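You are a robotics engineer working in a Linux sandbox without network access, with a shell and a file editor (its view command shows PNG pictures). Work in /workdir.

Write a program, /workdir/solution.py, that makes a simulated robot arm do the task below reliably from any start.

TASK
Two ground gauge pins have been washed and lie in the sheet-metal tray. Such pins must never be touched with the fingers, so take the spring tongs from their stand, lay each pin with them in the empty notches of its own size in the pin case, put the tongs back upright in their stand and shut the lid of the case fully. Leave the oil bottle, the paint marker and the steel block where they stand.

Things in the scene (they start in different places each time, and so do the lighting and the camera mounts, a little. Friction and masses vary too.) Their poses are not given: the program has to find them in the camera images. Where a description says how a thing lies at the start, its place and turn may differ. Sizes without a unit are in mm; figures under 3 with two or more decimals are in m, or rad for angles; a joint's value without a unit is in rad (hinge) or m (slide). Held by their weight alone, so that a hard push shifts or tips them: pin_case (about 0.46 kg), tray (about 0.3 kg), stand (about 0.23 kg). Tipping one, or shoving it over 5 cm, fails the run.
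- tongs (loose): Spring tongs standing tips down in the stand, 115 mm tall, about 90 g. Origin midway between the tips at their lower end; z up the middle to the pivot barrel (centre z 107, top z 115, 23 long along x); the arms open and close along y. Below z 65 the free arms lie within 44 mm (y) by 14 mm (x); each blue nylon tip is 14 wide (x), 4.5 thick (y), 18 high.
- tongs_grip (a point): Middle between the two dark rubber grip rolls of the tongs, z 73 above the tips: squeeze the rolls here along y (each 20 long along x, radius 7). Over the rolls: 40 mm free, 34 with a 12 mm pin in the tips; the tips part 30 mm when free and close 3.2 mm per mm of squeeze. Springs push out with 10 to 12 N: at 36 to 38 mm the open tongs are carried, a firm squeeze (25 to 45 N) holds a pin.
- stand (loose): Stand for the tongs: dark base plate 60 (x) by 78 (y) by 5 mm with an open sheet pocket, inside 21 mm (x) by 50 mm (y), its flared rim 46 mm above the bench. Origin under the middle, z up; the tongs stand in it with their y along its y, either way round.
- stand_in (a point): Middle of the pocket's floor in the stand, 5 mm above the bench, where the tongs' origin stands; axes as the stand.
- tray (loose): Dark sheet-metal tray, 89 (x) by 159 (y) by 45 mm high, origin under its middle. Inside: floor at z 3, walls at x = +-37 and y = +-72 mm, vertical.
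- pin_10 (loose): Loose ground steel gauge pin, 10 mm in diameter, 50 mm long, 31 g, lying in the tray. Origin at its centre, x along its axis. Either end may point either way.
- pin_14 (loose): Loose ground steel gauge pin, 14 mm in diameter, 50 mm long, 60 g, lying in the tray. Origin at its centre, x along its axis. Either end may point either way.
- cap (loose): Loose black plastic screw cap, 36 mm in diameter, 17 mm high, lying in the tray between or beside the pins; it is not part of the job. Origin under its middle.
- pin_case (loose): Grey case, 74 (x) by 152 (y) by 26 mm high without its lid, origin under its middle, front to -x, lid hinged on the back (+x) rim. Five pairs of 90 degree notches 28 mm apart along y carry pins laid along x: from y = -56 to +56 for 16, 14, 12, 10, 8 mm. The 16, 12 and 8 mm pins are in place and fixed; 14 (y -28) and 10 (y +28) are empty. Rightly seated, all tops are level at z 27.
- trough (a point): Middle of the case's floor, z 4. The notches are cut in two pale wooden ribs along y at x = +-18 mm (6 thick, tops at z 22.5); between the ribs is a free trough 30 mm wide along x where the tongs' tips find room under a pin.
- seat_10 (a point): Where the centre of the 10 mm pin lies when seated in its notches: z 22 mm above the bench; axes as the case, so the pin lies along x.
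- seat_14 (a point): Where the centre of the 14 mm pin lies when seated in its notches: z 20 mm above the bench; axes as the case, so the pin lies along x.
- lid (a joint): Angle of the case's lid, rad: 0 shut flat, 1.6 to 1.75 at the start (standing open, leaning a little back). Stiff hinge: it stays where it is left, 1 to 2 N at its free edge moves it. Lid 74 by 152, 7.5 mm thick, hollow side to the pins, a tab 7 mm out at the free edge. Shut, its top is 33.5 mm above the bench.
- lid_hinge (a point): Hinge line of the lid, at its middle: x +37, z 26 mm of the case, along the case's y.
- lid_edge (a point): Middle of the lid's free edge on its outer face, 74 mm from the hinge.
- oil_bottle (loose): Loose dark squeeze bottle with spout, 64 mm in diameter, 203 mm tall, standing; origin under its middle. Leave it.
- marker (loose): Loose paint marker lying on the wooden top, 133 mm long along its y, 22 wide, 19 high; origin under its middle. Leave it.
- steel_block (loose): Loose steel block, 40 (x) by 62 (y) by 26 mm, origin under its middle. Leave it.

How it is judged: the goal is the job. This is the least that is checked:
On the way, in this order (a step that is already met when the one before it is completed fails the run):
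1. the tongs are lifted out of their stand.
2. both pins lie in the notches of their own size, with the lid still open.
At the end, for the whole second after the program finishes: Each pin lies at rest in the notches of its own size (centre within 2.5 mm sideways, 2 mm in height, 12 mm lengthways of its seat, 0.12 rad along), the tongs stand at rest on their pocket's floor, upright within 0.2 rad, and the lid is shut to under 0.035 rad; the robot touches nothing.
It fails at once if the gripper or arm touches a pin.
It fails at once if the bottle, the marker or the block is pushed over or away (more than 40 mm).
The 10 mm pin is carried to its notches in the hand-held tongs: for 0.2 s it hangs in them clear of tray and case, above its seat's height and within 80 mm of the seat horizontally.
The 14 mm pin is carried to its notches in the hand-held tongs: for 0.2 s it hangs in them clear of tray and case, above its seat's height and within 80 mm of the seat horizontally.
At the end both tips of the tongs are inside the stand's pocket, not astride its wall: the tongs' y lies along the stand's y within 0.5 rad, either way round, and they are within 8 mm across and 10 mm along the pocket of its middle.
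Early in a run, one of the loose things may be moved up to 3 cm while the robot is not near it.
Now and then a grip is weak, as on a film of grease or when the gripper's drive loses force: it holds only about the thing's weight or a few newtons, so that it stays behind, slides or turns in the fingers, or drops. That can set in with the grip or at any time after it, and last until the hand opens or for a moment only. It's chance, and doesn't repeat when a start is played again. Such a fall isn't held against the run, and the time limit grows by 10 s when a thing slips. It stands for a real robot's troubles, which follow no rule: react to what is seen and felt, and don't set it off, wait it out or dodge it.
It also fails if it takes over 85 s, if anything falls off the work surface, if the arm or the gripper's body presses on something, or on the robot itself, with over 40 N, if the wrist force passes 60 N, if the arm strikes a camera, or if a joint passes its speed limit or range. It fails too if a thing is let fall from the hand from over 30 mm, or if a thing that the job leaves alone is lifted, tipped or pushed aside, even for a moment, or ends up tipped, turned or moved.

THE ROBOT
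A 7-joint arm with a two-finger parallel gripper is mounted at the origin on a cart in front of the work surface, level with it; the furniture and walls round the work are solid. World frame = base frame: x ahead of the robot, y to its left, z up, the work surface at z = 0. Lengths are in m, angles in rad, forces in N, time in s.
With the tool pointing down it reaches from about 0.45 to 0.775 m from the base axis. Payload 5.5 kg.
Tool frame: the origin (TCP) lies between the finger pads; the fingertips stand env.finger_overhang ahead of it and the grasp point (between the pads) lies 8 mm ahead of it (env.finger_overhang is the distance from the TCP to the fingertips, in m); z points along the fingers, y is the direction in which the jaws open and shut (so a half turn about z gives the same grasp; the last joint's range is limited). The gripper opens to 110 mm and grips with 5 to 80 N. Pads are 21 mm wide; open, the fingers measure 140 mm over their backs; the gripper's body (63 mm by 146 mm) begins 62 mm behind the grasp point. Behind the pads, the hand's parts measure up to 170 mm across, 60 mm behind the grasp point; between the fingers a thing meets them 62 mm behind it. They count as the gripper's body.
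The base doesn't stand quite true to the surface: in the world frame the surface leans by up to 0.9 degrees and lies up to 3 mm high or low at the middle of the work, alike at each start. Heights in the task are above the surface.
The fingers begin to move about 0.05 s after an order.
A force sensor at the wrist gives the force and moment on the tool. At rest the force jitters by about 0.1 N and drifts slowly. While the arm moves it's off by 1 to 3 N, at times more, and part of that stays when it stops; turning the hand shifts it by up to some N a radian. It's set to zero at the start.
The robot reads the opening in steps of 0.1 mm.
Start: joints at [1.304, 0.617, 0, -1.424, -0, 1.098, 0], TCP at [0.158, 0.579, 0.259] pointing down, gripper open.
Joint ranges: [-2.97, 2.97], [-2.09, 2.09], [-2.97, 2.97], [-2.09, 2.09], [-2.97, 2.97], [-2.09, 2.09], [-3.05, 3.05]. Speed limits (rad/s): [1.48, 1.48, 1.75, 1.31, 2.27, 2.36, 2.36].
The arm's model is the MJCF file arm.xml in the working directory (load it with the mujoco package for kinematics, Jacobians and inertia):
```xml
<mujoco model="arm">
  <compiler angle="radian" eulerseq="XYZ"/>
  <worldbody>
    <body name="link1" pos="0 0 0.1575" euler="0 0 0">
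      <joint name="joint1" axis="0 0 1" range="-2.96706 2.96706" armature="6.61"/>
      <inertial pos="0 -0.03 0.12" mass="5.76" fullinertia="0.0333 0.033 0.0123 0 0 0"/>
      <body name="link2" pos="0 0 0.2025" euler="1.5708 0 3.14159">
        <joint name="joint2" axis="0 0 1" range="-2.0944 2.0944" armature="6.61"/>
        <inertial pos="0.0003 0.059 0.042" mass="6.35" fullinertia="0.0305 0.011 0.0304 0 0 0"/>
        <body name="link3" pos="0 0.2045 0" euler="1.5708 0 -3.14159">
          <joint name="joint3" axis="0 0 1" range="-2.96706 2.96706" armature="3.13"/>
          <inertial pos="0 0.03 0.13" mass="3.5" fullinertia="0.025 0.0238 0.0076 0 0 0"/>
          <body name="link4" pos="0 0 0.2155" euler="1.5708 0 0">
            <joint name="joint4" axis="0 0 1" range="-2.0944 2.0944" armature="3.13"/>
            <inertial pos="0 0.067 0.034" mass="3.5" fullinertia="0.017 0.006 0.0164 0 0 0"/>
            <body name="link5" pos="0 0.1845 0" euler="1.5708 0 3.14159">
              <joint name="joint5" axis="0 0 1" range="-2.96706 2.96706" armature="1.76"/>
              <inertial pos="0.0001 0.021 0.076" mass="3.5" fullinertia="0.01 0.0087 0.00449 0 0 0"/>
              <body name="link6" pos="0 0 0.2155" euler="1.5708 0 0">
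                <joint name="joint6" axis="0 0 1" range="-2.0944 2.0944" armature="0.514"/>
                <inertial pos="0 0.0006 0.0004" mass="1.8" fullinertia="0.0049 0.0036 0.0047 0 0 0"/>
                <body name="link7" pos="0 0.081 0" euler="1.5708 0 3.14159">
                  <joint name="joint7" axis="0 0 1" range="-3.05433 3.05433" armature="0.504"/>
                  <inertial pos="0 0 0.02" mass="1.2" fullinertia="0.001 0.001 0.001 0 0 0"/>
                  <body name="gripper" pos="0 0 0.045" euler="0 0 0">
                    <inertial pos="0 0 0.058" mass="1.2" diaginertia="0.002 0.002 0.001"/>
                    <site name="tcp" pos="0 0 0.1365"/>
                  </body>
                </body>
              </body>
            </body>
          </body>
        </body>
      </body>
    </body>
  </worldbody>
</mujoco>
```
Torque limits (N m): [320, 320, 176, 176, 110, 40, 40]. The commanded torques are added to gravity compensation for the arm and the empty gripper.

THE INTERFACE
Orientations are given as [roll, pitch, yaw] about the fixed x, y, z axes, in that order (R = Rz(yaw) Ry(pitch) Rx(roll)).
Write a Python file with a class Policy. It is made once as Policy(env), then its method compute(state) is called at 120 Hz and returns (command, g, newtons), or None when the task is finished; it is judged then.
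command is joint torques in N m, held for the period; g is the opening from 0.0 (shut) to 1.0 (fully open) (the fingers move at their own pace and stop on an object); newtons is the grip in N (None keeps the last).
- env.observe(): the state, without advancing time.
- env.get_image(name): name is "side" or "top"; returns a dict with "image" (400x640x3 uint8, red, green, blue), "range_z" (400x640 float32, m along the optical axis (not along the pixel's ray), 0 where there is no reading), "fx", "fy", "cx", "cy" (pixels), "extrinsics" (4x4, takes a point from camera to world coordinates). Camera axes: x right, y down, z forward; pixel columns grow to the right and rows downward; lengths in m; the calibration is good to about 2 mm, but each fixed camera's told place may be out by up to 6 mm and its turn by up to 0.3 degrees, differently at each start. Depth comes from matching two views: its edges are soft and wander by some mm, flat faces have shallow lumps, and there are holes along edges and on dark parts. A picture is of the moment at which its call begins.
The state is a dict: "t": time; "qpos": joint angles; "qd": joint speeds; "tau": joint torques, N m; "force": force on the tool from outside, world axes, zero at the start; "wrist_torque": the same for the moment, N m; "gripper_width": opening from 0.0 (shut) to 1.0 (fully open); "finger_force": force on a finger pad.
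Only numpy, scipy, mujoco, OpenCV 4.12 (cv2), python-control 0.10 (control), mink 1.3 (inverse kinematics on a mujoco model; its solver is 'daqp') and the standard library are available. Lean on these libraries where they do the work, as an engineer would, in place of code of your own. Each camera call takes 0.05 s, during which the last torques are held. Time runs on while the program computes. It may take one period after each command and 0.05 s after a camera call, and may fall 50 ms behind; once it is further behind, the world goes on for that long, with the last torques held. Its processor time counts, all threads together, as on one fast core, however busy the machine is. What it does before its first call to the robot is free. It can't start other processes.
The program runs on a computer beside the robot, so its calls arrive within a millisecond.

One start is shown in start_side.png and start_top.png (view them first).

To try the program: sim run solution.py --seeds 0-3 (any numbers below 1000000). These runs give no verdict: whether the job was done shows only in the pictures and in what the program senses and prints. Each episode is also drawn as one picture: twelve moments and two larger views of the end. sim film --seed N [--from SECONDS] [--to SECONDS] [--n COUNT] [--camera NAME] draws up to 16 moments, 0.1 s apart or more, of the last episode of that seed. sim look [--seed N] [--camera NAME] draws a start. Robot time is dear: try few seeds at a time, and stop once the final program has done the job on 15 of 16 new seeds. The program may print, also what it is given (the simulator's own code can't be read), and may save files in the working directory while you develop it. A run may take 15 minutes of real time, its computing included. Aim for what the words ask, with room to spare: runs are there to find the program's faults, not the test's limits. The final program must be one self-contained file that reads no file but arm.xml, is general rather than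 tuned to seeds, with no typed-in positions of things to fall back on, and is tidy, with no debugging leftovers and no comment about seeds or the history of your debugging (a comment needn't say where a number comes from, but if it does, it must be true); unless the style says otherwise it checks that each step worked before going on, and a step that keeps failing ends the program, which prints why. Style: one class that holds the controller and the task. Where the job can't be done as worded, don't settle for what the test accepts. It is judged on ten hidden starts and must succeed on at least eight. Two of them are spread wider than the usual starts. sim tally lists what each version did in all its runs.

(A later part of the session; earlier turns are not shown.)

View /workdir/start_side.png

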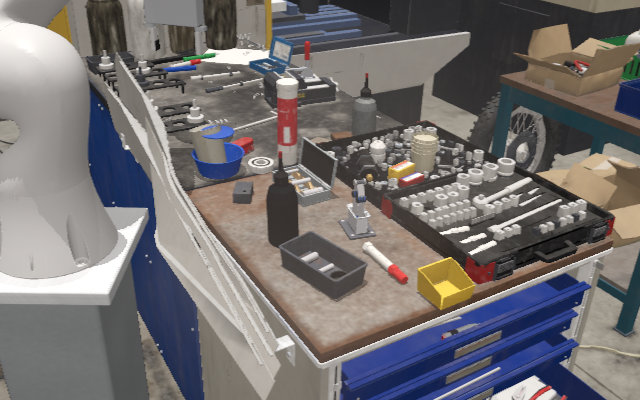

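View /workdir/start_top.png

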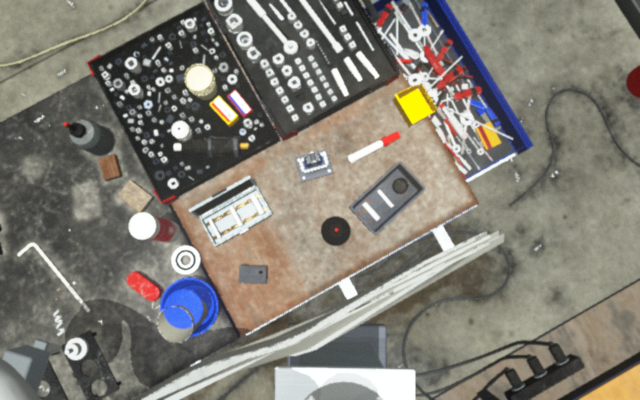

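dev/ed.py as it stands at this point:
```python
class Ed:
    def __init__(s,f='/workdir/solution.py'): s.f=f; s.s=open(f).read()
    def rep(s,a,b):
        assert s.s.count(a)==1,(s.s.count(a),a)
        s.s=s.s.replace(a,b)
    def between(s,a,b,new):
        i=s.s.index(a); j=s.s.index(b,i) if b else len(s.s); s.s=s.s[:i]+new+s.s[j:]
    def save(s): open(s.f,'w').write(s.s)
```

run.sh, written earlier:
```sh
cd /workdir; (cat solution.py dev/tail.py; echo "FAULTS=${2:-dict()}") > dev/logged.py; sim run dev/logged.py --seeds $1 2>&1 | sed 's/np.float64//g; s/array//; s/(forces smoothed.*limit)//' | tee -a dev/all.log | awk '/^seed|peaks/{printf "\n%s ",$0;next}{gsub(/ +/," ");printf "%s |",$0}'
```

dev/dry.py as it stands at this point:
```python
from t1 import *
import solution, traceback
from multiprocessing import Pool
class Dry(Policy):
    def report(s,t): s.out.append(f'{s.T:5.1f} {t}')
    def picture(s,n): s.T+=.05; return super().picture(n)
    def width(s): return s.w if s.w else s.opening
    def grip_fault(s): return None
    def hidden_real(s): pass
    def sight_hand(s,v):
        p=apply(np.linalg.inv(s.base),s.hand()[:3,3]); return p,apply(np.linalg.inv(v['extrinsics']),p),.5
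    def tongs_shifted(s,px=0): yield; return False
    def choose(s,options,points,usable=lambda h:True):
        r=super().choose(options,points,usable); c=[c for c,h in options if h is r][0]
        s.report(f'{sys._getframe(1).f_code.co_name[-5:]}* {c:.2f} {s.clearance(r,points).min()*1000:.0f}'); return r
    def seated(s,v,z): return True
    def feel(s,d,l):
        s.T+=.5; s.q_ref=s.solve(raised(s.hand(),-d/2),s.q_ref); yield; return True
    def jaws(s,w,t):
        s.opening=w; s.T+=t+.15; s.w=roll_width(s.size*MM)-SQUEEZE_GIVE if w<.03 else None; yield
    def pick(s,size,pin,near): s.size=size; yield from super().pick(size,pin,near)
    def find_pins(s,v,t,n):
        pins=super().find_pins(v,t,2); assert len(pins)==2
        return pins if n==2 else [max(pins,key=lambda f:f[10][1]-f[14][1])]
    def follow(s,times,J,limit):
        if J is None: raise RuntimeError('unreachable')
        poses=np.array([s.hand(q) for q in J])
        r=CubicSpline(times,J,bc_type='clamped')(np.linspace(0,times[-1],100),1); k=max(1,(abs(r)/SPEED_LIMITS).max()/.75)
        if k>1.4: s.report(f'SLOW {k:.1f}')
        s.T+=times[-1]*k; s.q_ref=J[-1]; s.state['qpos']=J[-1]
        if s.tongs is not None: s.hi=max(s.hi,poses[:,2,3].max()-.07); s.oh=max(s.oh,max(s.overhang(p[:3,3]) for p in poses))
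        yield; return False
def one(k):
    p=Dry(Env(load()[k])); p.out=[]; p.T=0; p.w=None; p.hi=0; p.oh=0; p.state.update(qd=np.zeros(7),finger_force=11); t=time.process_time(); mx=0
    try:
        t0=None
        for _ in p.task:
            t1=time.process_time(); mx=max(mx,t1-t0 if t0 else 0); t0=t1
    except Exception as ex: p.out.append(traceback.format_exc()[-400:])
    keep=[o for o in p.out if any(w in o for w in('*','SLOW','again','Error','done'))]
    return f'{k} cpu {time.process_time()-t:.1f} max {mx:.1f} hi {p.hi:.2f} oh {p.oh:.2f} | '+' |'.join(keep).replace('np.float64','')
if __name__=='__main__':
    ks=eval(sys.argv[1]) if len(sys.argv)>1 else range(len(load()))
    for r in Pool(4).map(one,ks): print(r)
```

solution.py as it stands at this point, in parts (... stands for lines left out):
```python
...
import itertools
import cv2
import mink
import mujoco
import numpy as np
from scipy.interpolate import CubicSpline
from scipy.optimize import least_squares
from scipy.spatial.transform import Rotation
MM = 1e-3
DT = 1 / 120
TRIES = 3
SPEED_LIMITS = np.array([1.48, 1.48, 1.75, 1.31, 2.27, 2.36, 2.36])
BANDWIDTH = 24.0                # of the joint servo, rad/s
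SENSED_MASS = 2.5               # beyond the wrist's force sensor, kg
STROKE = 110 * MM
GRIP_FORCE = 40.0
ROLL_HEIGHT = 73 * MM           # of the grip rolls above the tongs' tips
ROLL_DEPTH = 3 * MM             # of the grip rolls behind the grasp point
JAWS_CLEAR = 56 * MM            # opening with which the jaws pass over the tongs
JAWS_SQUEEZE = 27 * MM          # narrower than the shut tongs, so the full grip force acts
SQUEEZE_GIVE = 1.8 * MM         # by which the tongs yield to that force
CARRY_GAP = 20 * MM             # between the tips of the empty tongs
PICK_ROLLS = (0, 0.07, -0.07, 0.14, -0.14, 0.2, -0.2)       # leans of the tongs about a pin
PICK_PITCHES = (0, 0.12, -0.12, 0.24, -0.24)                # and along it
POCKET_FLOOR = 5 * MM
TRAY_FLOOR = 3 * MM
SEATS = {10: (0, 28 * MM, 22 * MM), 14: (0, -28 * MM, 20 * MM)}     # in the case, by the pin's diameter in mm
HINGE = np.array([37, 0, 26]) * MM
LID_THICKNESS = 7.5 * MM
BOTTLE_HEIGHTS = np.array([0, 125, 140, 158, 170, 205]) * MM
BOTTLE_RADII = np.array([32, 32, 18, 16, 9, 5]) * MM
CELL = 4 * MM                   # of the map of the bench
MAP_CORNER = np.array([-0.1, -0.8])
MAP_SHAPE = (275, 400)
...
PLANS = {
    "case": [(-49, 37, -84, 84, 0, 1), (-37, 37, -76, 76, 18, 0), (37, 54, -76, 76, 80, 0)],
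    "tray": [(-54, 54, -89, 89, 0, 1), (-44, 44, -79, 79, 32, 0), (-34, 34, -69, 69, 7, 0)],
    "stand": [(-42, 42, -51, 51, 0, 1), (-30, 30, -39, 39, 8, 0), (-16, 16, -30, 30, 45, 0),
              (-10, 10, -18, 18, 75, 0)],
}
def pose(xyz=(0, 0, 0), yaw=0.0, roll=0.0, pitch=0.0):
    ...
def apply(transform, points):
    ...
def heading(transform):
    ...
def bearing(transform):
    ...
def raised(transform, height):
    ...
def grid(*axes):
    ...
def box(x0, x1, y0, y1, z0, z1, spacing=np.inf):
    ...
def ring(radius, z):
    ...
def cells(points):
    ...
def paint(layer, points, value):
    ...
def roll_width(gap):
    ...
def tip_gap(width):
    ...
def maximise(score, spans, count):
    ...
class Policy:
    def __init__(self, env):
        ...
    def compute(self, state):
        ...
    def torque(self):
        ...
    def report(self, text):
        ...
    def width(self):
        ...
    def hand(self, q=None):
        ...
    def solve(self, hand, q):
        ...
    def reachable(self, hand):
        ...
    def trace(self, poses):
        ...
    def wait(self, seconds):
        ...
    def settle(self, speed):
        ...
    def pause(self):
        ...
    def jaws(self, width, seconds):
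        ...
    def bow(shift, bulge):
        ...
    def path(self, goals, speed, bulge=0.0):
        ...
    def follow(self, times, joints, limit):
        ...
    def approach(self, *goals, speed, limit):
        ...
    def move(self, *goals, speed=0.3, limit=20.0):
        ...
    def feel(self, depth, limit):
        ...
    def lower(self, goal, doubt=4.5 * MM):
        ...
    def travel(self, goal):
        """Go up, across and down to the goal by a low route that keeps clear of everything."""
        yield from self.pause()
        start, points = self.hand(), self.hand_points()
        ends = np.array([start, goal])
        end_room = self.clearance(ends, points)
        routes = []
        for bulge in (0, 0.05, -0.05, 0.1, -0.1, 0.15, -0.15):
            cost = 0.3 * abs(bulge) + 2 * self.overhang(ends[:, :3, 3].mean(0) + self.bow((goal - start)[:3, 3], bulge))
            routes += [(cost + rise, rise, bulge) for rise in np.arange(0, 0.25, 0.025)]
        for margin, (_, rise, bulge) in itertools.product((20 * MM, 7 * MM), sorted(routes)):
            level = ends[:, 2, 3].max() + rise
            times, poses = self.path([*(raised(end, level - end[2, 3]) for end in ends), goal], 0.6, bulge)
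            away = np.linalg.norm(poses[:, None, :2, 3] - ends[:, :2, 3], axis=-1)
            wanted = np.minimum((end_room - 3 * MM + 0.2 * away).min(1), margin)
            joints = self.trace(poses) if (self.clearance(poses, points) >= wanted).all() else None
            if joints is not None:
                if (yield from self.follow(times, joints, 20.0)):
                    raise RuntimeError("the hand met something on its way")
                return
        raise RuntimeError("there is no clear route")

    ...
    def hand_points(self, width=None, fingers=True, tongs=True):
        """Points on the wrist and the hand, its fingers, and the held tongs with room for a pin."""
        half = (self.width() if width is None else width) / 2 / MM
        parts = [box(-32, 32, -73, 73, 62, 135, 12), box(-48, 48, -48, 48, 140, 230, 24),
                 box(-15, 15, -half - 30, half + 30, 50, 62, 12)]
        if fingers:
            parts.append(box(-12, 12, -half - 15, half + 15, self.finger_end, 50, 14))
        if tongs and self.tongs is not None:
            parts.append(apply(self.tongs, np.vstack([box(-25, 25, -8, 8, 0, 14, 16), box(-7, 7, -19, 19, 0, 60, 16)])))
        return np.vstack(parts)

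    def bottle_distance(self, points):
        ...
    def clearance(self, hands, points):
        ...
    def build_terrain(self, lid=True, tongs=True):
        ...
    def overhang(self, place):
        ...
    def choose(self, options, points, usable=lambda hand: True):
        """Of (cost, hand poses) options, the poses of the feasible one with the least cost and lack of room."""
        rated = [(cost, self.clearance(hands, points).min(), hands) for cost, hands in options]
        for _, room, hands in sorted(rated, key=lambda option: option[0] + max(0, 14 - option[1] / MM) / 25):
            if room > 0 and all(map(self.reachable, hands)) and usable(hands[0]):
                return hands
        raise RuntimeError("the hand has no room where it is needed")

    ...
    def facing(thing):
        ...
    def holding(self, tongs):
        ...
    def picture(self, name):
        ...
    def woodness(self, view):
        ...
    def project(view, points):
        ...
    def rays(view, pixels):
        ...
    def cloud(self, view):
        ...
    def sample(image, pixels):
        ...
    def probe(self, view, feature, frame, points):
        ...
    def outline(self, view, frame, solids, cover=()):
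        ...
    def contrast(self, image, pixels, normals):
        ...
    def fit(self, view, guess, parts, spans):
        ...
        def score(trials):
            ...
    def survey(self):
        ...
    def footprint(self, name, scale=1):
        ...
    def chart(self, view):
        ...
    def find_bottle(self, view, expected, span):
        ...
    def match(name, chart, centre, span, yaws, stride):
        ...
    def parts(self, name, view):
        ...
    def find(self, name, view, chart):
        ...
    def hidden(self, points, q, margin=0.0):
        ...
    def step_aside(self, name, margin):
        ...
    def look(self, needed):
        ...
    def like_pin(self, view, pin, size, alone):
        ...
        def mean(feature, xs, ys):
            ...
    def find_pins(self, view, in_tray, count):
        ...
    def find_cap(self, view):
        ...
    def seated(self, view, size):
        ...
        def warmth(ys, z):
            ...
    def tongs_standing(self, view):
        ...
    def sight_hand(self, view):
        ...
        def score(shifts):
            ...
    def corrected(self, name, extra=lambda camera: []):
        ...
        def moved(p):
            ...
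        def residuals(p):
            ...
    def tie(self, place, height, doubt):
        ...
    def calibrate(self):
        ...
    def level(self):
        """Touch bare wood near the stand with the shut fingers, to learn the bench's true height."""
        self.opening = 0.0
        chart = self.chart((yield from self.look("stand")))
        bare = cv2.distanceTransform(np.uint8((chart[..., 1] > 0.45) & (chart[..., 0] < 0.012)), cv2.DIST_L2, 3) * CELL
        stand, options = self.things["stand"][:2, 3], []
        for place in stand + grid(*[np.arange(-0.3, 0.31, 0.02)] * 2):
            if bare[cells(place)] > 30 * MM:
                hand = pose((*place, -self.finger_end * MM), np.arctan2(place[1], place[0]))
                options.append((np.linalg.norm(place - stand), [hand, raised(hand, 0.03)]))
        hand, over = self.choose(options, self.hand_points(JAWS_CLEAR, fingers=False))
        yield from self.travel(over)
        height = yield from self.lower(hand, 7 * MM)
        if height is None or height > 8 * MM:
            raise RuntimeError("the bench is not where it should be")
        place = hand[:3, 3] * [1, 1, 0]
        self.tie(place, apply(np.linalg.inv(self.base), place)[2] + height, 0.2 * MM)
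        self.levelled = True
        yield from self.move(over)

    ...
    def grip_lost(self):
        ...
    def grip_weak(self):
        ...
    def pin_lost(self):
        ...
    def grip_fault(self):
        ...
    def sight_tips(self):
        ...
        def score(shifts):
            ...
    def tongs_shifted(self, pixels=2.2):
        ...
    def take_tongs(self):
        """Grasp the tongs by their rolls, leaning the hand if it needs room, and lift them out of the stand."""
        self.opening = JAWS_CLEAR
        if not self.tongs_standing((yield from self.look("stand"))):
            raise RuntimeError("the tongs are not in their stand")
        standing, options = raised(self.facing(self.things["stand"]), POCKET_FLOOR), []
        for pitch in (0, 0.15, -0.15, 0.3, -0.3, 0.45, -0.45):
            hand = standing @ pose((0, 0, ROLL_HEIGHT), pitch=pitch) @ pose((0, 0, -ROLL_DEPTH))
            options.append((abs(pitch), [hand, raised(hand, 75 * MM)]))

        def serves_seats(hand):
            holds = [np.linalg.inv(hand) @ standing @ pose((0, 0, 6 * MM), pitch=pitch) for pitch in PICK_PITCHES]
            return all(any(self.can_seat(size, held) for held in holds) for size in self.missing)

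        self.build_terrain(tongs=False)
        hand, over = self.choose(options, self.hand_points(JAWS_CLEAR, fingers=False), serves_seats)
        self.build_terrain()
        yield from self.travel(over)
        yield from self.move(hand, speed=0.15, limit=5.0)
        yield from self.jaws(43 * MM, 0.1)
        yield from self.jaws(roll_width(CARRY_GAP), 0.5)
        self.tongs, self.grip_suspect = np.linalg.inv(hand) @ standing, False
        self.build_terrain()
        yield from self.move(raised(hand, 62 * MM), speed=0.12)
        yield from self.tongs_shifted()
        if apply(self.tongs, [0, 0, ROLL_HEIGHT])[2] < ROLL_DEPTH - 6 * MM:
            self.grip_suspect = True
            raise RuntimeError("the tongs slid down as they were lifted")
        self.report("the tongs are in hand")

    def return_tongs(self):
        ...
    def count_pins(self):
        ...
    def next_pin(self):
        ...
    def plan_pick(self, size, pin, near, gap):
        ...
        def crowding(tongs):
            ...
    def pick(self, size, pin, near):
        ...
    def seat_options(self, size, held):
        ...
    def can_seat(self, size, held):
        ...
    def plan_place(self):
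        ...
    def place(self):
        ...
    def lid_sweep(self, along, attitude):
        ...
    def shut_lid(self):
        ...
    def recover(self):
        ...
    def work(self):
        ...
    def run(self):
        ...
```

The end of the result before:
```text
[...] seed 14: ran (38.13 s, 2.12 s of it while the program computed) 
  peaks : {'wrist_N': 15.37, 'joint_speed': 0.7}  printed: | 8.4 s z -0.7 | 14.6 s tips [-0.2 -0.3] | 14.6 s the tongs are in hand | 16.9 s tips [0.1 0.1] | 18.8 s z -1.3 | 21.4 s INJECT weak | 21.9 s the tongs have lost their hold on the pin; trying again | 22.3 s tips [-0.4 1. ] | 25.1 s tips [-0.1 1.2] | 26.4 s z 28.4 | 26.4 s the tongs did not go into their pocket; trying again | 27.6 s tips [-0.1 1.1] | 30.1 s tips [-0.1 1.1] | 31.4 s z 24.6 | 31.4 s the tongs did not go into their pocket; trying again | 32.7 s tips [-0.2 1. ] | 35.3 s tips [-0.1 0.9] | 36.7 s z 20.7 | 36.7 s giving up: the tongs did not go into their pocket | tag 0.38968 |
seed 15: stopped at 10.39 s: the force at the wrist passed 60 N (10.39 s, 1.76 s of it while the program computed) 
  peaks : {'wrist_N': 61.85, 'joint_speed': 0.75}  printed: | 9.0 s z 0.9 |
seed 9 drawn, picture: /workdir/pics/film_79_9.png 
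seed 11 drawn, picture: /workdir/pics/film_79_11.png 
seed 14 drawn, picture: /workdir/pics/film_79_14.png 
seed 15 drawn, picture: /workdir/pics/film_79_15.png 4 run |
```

```bash
cd /workdir; sim film --seed 15 --from 8.2 --to 10.4 --n 12; sim film --seed 14 --from 21.2 --to 23.5 --n 12; ls -t pics | head -3
```

View /workdir/pics/film_79_15.png

View /workdir/pics/film_79_14.png

```text
picture: /workdir/pics/part_0_15.png
picture: /workdir/pics/part_1_14.png
part_1_14.png
part_0_15.png
film_79_15.png
```

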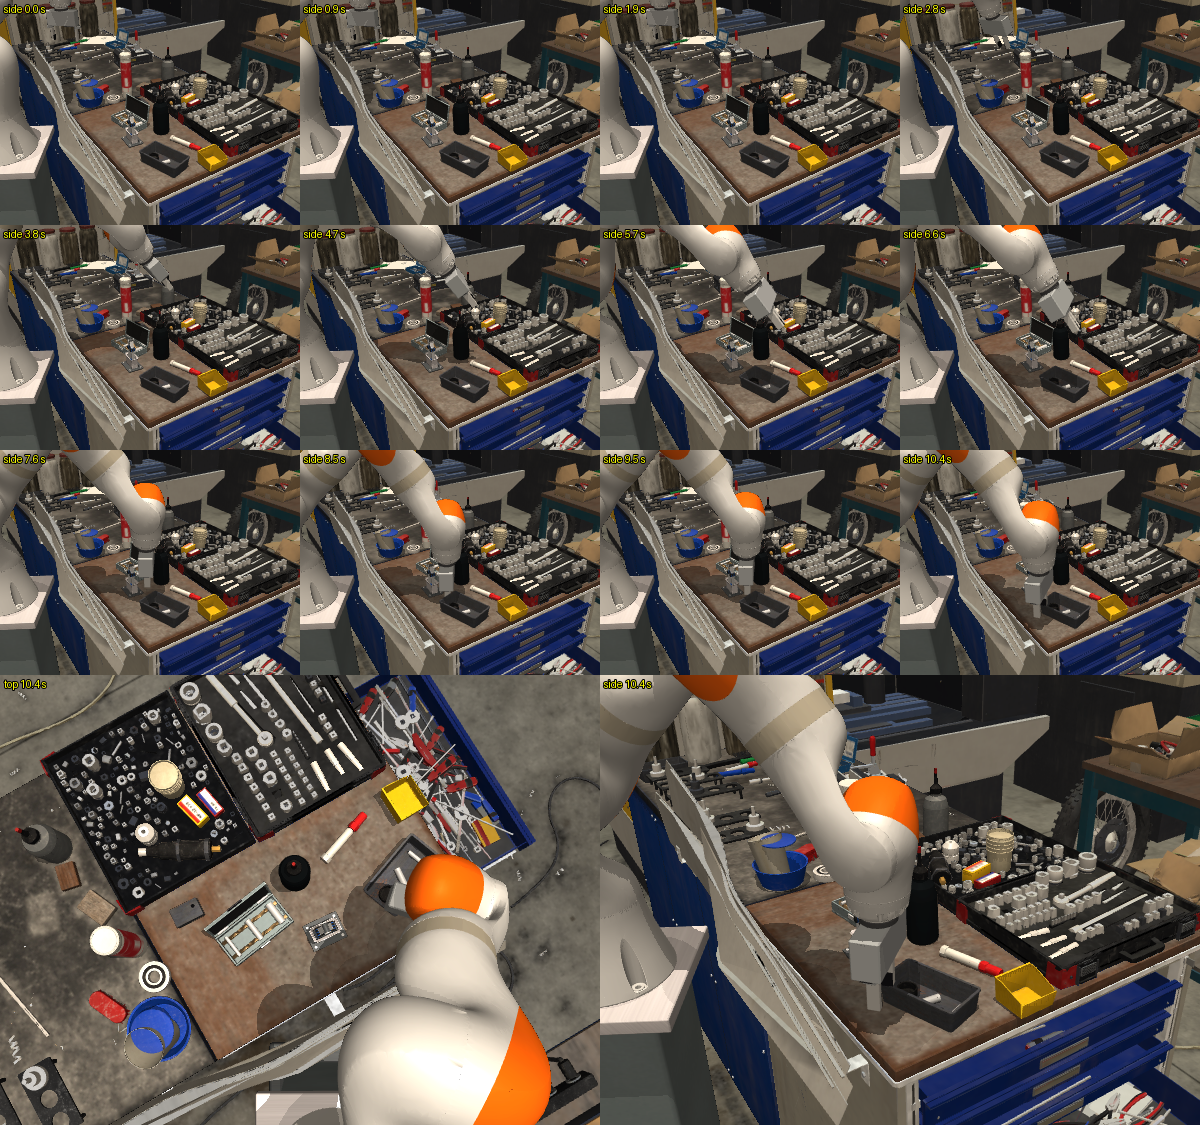

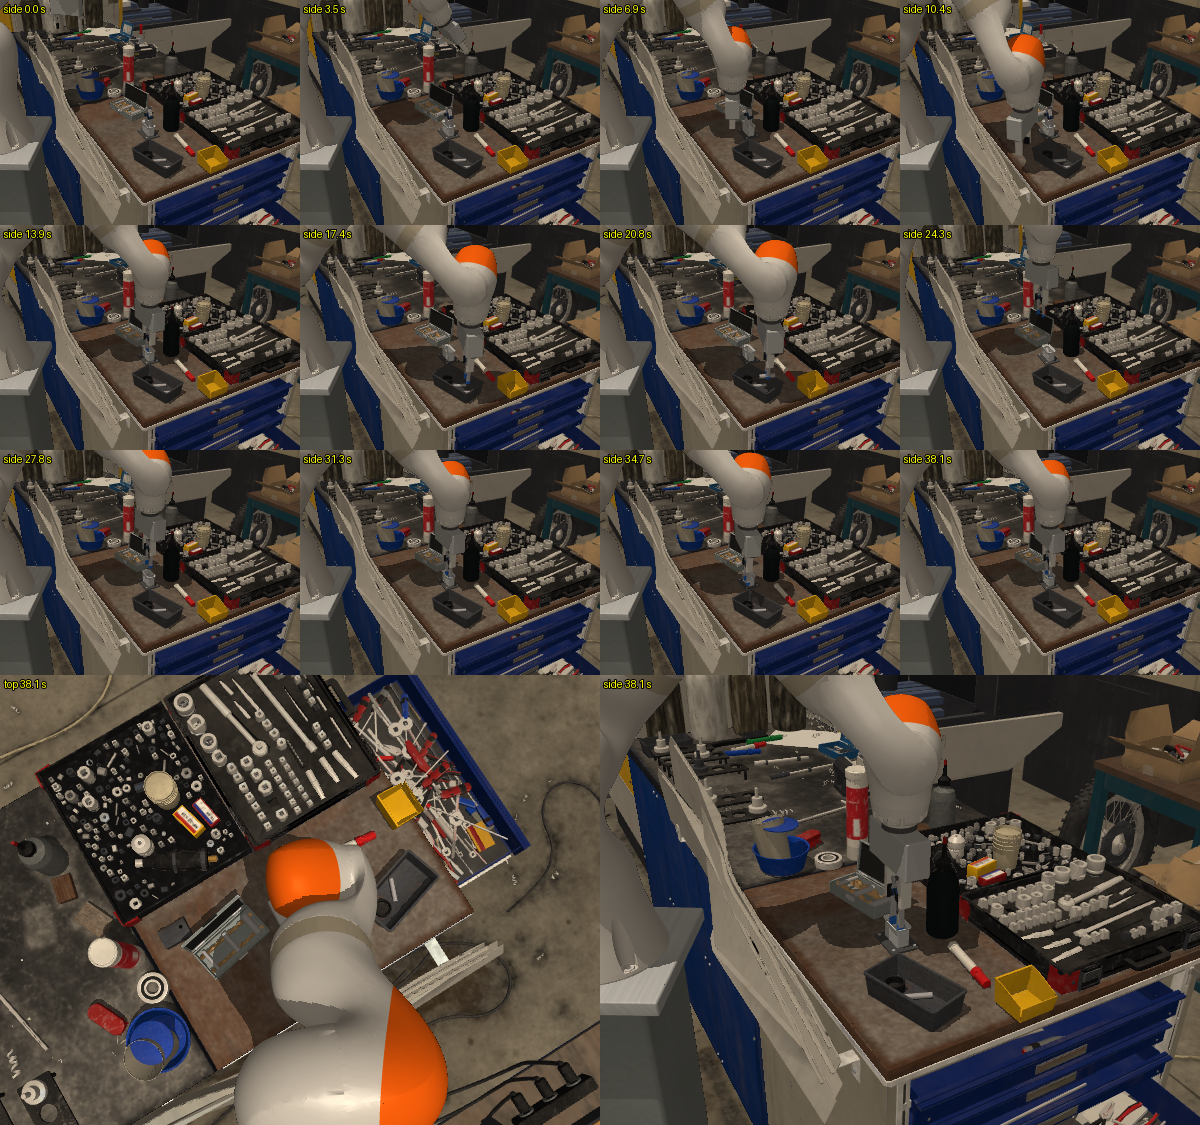

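View /workdir/pics/part_0_15.png

```bash
cd /workdir; cat > dev/t12.py <<'E'
from dry import *
import matplotlib.pyplot as plt
c=[c for c in load() if '%.5f'%c[0][1]['extrinsics'][0,3]=='0.39344'][0]
class D2(Dry):
    def follow(s,times,J,limit):
        P=np.array([s.hand(q) for q in J]); s.paths.append(P); print(round(s.T,1),P[-1][:3,3].round(3),'minz',P[:,2,3].min().round(3),'clear',s.clearance(P,s.hand_points()).min().round(3)); return (yield from super().follow(times,J,limit))
p=D2(Env(c)); p.out=[]; p.T=0; p.w=None; p.hi=0; p.oh=0; p.paths=[]; p.state.update(qd=np.zeros(7),finger_force=11)
for _ in p.task:
    if p.T>9: break
plt.figure(figsize=(14,10)); plt.imshow(p.terrain,origin='lower',extent=(-.8,.8,-.1,1),vmin=0,vmax=.12); plt.xlim(.5,-.4); plt.ylim(.25,.85)
for P in p.paths: plt.plot(P[:,1,3],P[:,0,3],'r.-')
plt.savefig('/workdir/data/p.png',dpi=80)
E
python dev/t12.py
```

View /workdir/data/p.png

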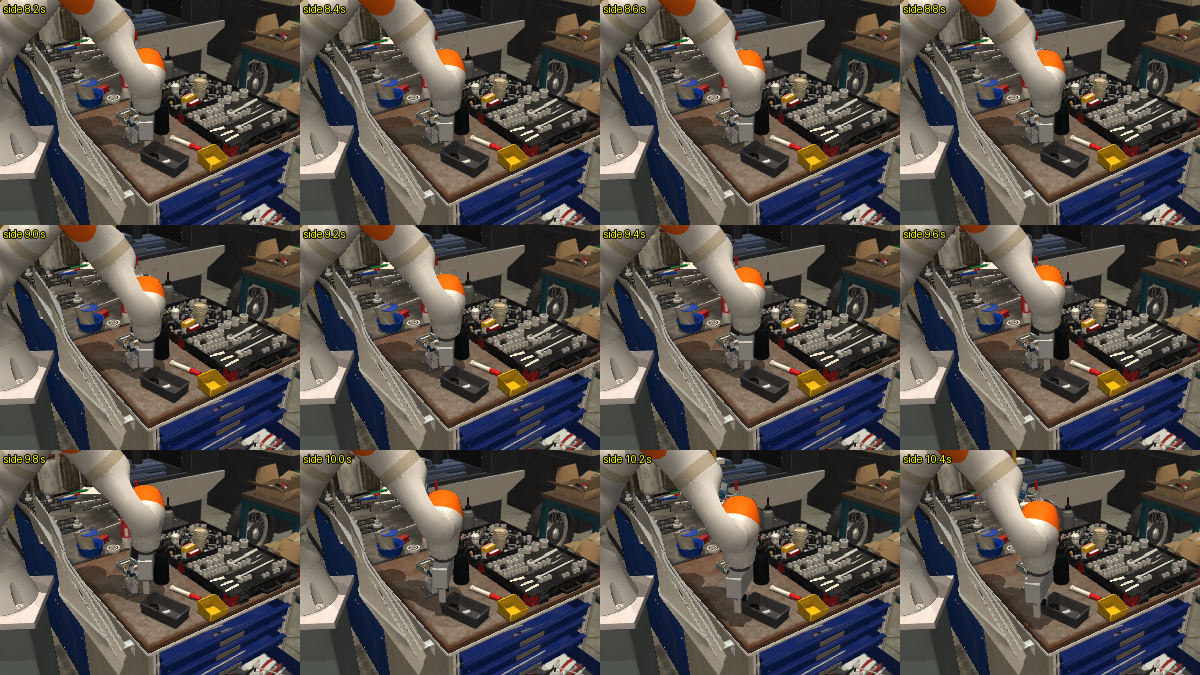

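```text
0.2 [0.629 0.199 0.26 ] minz 0.252 clear 0.078
2.3 [ 0.642 -0.151  0.26 ] minz 0.26 clear 0.037
3.7 [ 0.632 -0.189  0.26 ] minz 0.26 clear 0.134
4.2 [ 0.541 -0.044  0.043] minz 0.043 clear -0.015
5.8 [ 0.541 -0.044  0.02 ] minz 0.02 clear -0.038
6.6 [ 0.541 -0.044  0.043] minz 0.013 clear -0.045
7.0 [ 0.504 -0.202  0.043] minz 0.043 clear -0.015
8.3 [0.481 0.016 0.15 ] minz 0.043 clear 0.017
```

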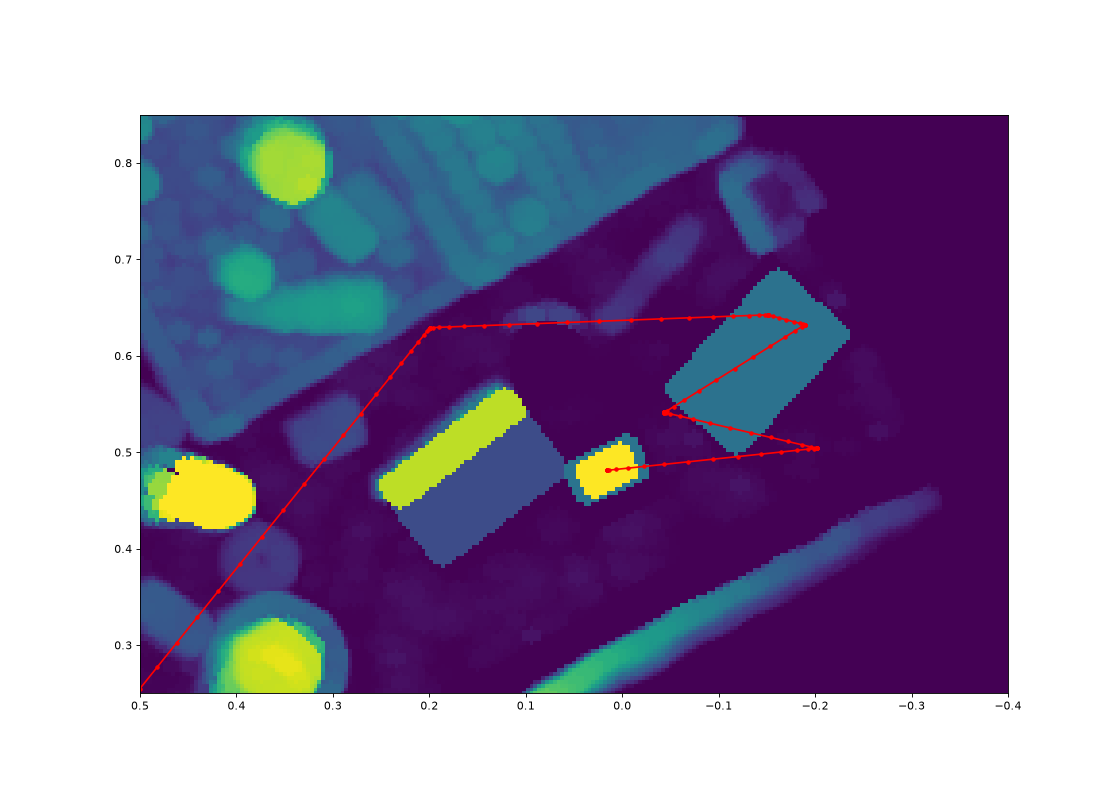

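```bash
cd /workdir; python - <<'E'
import sys; sys.path.insert(0,'dev')
from ed import *
e=Ed()
e.between('        routes = []\n','            joints = self.trace(poses) if','''        routes, u = [], np.linspace(0, 1, 21)[:, None]
        for bulge in (0, 0.05, -0.05, 0.1, -0.1, 0.15, -0.15):
            shift = (goal - start)[:3, 3]
            line = start[:3, 3] + u * shift + 4 * u * (1 - u) * self.bow(shift, bulge)
            # A pin that fell into the stand's pocket could not be got out again.
            over_pocket = np.linalg.norm(line[:, :2] - self.things["stand"][:2, 3], axis=1).min() < 0.04
            cost = 0.3 * abs(bulge) + 2 * self.overhang(line[10]) + (0.05 if self.pin and over_pocket else 0)
            routes += [(cost + rise, rise, bulge) for rise in np.arange(0, 0.25, 0.025)]
        for margin, (_, rise, bulge) in itertools.product((20 * MM, 7 * MM), sorted(routes)):
            level = ends[:, 2, 3].max() + rise
            times, poses = self.path([*(raised(end, level - end[2, 3]) for end in ends), goal], 0.6, bulge)
            # Near its ends a route may be as tight as they are, but it moves sideways only where it is clear.
            away = np.linalg.norm(poses[:, None, :2, 3] - ends[:, :2, 3], axis=-1)
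            ramp = np.where(away < 3 * MM, end_room - 3 * MM, np.maximum(end_room - 3 * MM, 0) + 0.2 * away)
            wanted = np.minimum(ramp.min(1), margin)
''')
e.rep('half = (self.width() if width is None else width) / 2 / MM','half = (max(self.width(), self.opening) if width is None else width) / 2 / MM')
e.rep('if bare[cells(place)] > 30 * MM:','if bare[cells(place)] > 36 * MM:')
e.rep('[hand, raised(hand, 0.03)]','[hand, raised(hand, 0.07)]')
e.rep('''        yield from self.travel(over)
        height = yield from self.lower(hand, 7 * MM)''','''        yield from self.travel(over)
        yield from self.move(raised(hand, 20 * MM), limit=6.0)
        height = yield from self.lower(hand, 7 * MM)''')
e.rep('if room > 0 and all','if room > 3 * MM and all')
e.save()
e=Ed('dev/dry.py')
e.rep('''        r=Cubic''','''        if sys._getframe(1).f_code.co_name=='travel':
            sp=CubicSpline(times,J,bc_type='clamped'); Q=np.array([s.hand(q) for q in sp(np.linspace(0,times[-1],150))])
            aw=np.linalg.norm(Q[:,None,:2,3]-Q[[0,-1],:2,3],axis=-1).min(1); c=s.clearance(Q,s.hand_points())
            if (aw>.008).any() and c[aw>.008].min()<.004: s.report(f'TIGHT* {c[aw>.008].min()*1000:.0f}@{aw[aw>.008][c[aw>.008].argmin()]*1000:.0f} ends {c[0]*1000:.0f},{c[-1]*1000:.0f}')
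        r=Cubic''')
e.rep("s.report(f'{sys._getframe(1)","(c>.15 or s.clearance(r,points).min()<.012) and s.report(f'{sys._getframe(1)")
e.save()
E
OMP_NUM_THREADS=1 python dev/dry.py | cut -c1-250
```

```text
0 cpu 5.4 max 0.3 hi 0.09 oh 0.01 |  43.5 the job is done
1 cpu 6.1 max 0.4 hi 0.17 oh 0.01 |  46.7 the job is done
2 cpu 6.5 max 0.4 hi 0.15 oh 0.03 |  31.1 TIGHT* -50@58 ends 30,53 | 44.0 the job is done
3 cpu 6.6 max 0.5 hi 0.15 oh 0.01 |  42.9 the job is done
4 cpu 6.5 max 0.6 hi 0.16 oh 0.01 |  42.2 the job is done
5 cpu 7.0 max 0.4 hi 0.15 oh 0.02 |  45.2 the job is done
6 cpu 6.8 max 0.4 hi 0.15 oh 0.03 |  40.7 t_lid* 0.36 17 | 46.4 the job is done
7 cpu 5.6 max 0.3 hi 0.09 oh 0.00 |  44.4 the job is done
8 cpu 6.4 max 0.5 hi 0.15 oh 0.03 |  17.6 place* 0.18 19 | 38.8 t_lid* 0.18 45 | 44.7 the job is done
9 cpu 6.1 max 0.4 hi 0.17 oh 0.06 |  33.5 TIGHT* -20@101 ends 37,21 | 45.5 the job is done
10 cpu 6.3 max 0.5 hi 0.09 oh 0.01 |  13.6 SLOW 1.6 | 18.5 SLOW 1.5 | 46.9 the job is done
11 cpu 6.7 max 0.4 hi 0.17 oh 0.01 |  13.2 _pick* 0.21 12 | 45.8 the job is done
12 cpu 6.6 max 0.4 hi 0.12 oh 0.00 |  14.1 _pick* 0.40 15 | 45.3 the job is done
13 cpu 6.4 max 0.4 hi 0.08 oh 0.01 |  44.8 the job is done
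14 cpu 6.1 max 0.4 hi 0.09 oh 0.01 |  43.5 the job is done
15 cpu 7.2 max 0.5 hi 0.08 oh 0.05 |  20.9 _pick* 0.36 15 | 43.1 the job is done
16 cpu 6.2 max 0.4 hi 0.10 oh 0.02 |  44.1 the job is done
17 cpu 5.7 max 0.3 hi 0.14 oh 0.00 |  44.0 the job is done
18 cpu 6.3 max 0.4 hi 0.07 oh 0.01 |  27.2 TIGHT* -37@44 ends 26,30 | 44.1 the job is done
19 cpu 6.5 max 0.5 hi 0.09 oh 0.08 |  44.4 the job is done
20 cpu 7.1 max 0.4 hi 0.20 oh 0.05 |  44.2 the job is done
21 cpu 6.9 max 0.5 hi 0.11 oh 0.02 |  20.9 TIGHT* -37@52 ends 26,26 | 25.7 TIGHT* -37@96 ends 26,30 | 41.8 the job is done
22 cpu 6.7 max 0.4 hi 0.16 oh 0.01 |  21.1 SLOW 1.4 | 46.0 the job is done
23 cpu 6.8 max 0.4 hi 0.17 oh 0.01 |   3.7 SLOW 1.5 | 46.0 the job is done
24 cpu 5.8 max 0.4 hi 0.15 oh 0.06 |   3.5 SLOW 1.5 | 43.3 the job is done
25 cpu 5.7 max 0.3 hi 0.15 oh 0.00 |   3.6 SLOW 1.5 | 45.1 the job is done
26 cpu 5.5 max 0.3 hi 0.25 oh 0.02 |  16.7 place* 0.18 24 | 45.1 the job is done
27 cpu 5.7 max 0.4 hi 0.09 oh 0.02 |  43.6 the job is done
28 cpu 5.4 max 0.3 hi 0.16 oh 0.02 |   3.5 level* 0.21 22 | 45.5 the job is done
29 cpu 5.0 max 0.3 hi 0.09 oh 0.00 |  12.1 _pick* 0.37 15 | 41.6 the job is done
30 cpu 5.3 max 0.3 hi 0.09 oh 0.02 |  44.4 the job is done
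31 cpu 5.3 max 0.3 hi 0.09 oh 0.01 |  44.5 the job is done
32 cpu 5.9 max 0.4 hi 0.15 oh 0.03 |   4.3 SLOW 1.4 | 45.1 the job is done
33 cpu 6.1 max 0.5 hi 0.15 oh 0.02 |  21.7 TIGHT* 3@50 ends 26,50 | 45.0 the job is done
34 cpu 5.8 max 0.4 hi 0.16 oh 0.02 |  42.2 the job is done
35 cpu 5.7 max 0.4 hi 0.09 oh 0.04 |  45.3 the job is done
36 cpu 5.4 max 0.3 hi 0.09 oh 0.00 |  44.2 the job is done
37 cpu 4.9 max 0.3 hi 0.16 oh 0.00 |  43.6 the job is done
38 cpu 6.1 max 0.4 hi 0.15 oh 0.04 |  24.6 TIGHT* -54@9 ends 26,26 | 48.2 the job is done
39 cpu 5.2 max 0.3 hi 0.16 oh 0.00 |  46.7 the job is done
40 cpu 5.2 max 0.4 hi 0.15 oh 0.01 |  42.1 the job is done
41 cpu 5.2 max 0.3 hi 0.09 oh 0.00 |  41.2 the job is done
42 cpu 5.3 max 0.3 hi 0.08 oh 0.00 |  44.2 the job is done
43 cpu 5.6 max 0.3 hi 0.15 oh 0.00 |  43.1 the job is done
44 cpu 5.9 max 0.4 hi 0.15 oh 0.03 |   3.8 SLOW 2.2 | 46.8 the job is done
45 cpu 5.5 max 0.3 hi 0.10 oh 0.00 |  44.5 the job is done
46 cpu 5.1 max 0.3 hi 0.10 oh 0.01 |  44.2 the job is done
47 cpu 5.4 max 0.3 hi 0.19 oh 0.01 |  45.5 the job is done
```

```bash
cd /workdir; python - <<'E'
import sys; sys.path.insert(0,'dev')
from ed import *
e=Ed()
e.between('            # Near its ends a route','            if joints is not None:','''            fine = CubicSpline(times, poses)(np.linspace(0, times[-1], 8 * len(times)))
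            joints = self.trace(poses) if clear(poses, margin) and clear(fine, margin) else None
''')
e.rep('''        routes, u = [],''','''
        def clear(poses, margin):
            """Near its ends a route may be as tight as they are, but it moves sideways only where it is clear."""
            away = np.linalg.norm(poses[:, None, :2, 3] - ends[:, :2, 3], axis=-1)
            ramp = np.where(away < 3 * MM, end_room - 3 * MM, np.maximum(end_room - 3 * MM, 0) + 0.2 * away)
            return (self.clearance(poses, points) >= np.minimum(ramp.min(1), margin)).all()

        routes, u = [],''')
e.save()
E
OMP_NUM_THREADS=1 python dev/dry.py | cut -c1-250 | grep -v "^[0-9]* cpu[^|]*| *4[0-9.]* the job is done"
```

```text
6 cpu 7.2 max 0.8 hi 0.15 oh 0.03 |  40.7 t_lid* 0.36 17 | 46.4 the job is done
8 cpu 6.1 max 0.4 hi 0.15 oh 0.03 |  17.6 place* 0.18 19 | 38.8 t_lid* 0.18 45 | 44.7 the job is done
10 cpu 6.2 max 0.4 hi 0.09 oh 0.01 |  13.6 SLOW 1.6 | 18.5 SLOW 1.5 | 46.9 the job is done
11 cpu 6.1 max 0.4 hi 0.17 oh 0.01 |  13.2 _pick* 0.21 12 | 45.8 the job is done
12 cpu 5.9 max 0.4 hi 0.12 oh 0.00 |  14.1 _pick* 0.40 15 | 45.5 the job is done
15 cpu 5.6 max 0.4 hi 0.08 oh 0.05 |  20.9 _pick* 0.36 15 | 43.1 the job is done
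21 cpu 6.1 max 0.3 hi 0.15 oh 0.02 |  20.9 TIGHT* -37@52 ends 26,26 | 42.3 the job is done
22 cpu 6.4 max 0.4 hi 0.18 oh 0.01 |  21.1 SLOW 1.4 | 46.1 the job is done
23 cpu 5.8 max 0.3 hi 0.17 oh 0.01 |   3.7 SLOW 1.5 | 46.0 the job is done
24 cpu 6.3 max 0.5 hi 0.15 oh 0.06 |   3.5 SLOW 1.5 | 43.3 the job is done
25 cpu 6.3 max 0.3 hi 0.15 oh 0.00 |   3.6 SLOW 1.5 | 45.1 the job is done
26 cpu 7.2 max 0.4 hi 0.25 oh 0.02 |  16.7 place* 0.18 24 | 45.1 the job is done
28 cpu 6.6 max 0.4 hi 0.16 oh 0.02 |   3.5 level* 0.21 22 | 45.5 the job is done
29 cpu 5.8 max 0.4 hi 0.09 oh 0.00 |  12.1 _pick* 0.37 15 | 41.6 the job is done
32 cpu 8.4 max 0.5 hi 0.15 oh 0.03 |   4.3 SLOW 1.4 | 45.1 the job is done
44 cpu 6.5 max 0.4 hi 0.15 oh 0.03 |   3.8 SLOW 2.2 | 46.8 the job is done
```

```bash
cd /workdir; sh dev/run.sh 8,12,14,15 "{'0.38881':('s.tp and np.linalg.norm(h[:2]-s.things[\"tray\"][:2,3])>.11','weak',.3),'0.39452':('s.tt and t>s.tt+2.4','open',.045),'0.38968':('s.tp and t>s.tp+1.5 and h[2]<.11','weak',99),'0.39344':('s.tt and t>s.tt+.45','open',99)}"
```

```text

seed 8: ran (64.23 s, 4.34 s of it while the program computed) 
  peaks : {'wrist_N': 5.9, 'joint_speed': 0.75}  printed: | 9.0 s z 1.3 | 15.2 s tips [ 0.7 -0.1] | 15.2 s the tongs are in hand | 17.6 s tips [0.1 0. ] | 19.4 s z -0.3 | 22.2 s INJECT weak | 22.6 s the tongs have lost their hold on the pin; trying again | 22.9 s tips [0.6 0.7] | 27.6 s tips [0.3 2. ] | 29.0 s z 3.0 | 33.6 s tips [0.4 0.9] | 34.6 s z 2.8 | 35.8 s the 10 mm pin is laid | 39.2 s tips [-0.6 1.6] | 40.7 s z 3.1 | 46.1 s tips None | 47.1 s z 3.1 | 48.2 s the 14 mm pin is laid | 52.2 s tips [0.4 1.4] | 53.5 s z 3.3 | 55.0 s the tongs are back in their stand | 62.9 s the lid is shut, its top felt at 33.0 mm | 62.9 s the job is done | tag 0.38881 |
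seed 12: ran (23.75 s, 3.25 s of it while the program computed) 
  peaks : {'wrist_N': 4.66, 'joint_speed': 0.7}  printed: | 9.5 s z 0.9 | 15.9 s tips [-0.2 -0.1] | 15.9 s the tongs are in hand | 17.2 s INJECT open | 17.5 s the grip has gone weak; trying again | 20.5 s the tongs are not in their stand; trying again | 21.5 s the tongs are not in their stand; trying again | 22.2 s giving up: the tongs are not in their stand | tag 0.39452 |
seed 14: ran (64.63 s, 3.87 s of it while the program computed) 
  peaks : {'wrist_N': 7.35, 'joint_speed': 0.74}  printed: | 9.0 s z -0.9 | 15.3 s tips [-0.2 -0.2] | 15.3 s the tongs are in hand | 17.8 s tips [0.2 0.1] | 19.7 s z -1.2 | 23.5 s tips [-0.3 -0.3] | 23.8 s INJECT weak | 23.9 s the tongs have lost their hold on the pin; trying again | 25.2 s tips [-0.4 1.3] | 27.7 s tips [-0.2 1.3] | 28.9 s z 3.5 | 30.5 s the tongs are back in their stand | 36.8 s tips [-0.3 -0.2] | 36.8 s the tongs are in hand | 39.2 s tips [-0.1 0. ] | 41.1 s z -1.2 | 45.0 s tips [-0.4 -0.3] | 46.2 s z 0.5 | 47.4 s the 10 mm pin is laid | 51.6 s tips [-0.1 -0.2] | 53.2 s z -0.3 | 54.8 s the tongs are back in their stand | 63.3 s the lid is shut, its top felt at 34.1 mm | 63.3 s the job is done | tag 0.38968 |
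seed 15: ran (61.48 s, 3.53 s of it while the program computed) 
  peaks : {'wrist_N': 9.5, 'joint_speed': 0.75}  printed: | 9.0 s z -0.2 | 14.6 s INJECT open | 14.8 s the grip has gone weak; trying again | 15.5 s tips [0.3 0.8] | 15.9 s the tongs have slipped from the hand; trying again | 23.2 s tips [ 0.3 -0.7] | 23.2 s the tongs are in hand | 25.8 s tips [ 0.2 -0.4] | 27.6 s z 0.2 | 31.2 s tips [ 0.3 -0.8] | 32.5 s z -0.3 | 33.6 s the 14 mm pin is laid | 36.2 s tips [-0.3 -0.3] | 38.0 s z 0.3 | 42.1 s tips [ 0.4 -0.9] | 43.4 s z -0.3 | 44.6 s the 10 mm pin is laid | 48.4 s tips [ 0.3 -0.7] | 50.1 s z -0.3 | 51.6 s the tongs are back in their stand | 60.2 s the lid is shut, its top felt at 33.4 mm | 60.2 s the job is done | tag 0.39344 |
seed 8 drawn, picture: /workdir/pics/film_83_8.png 
seed 12 drawn, picture: /workdir/pics/film_83_12.png 
seed 14 drawn, picture: /workdir/pics/film_83_14.png 
seed 15 drawn, picture: /workdir/pics/film_83_15.png 4 run |
```

View /workdir/pics/film_83_8.png

View /workdir/pics/film_83_12.png

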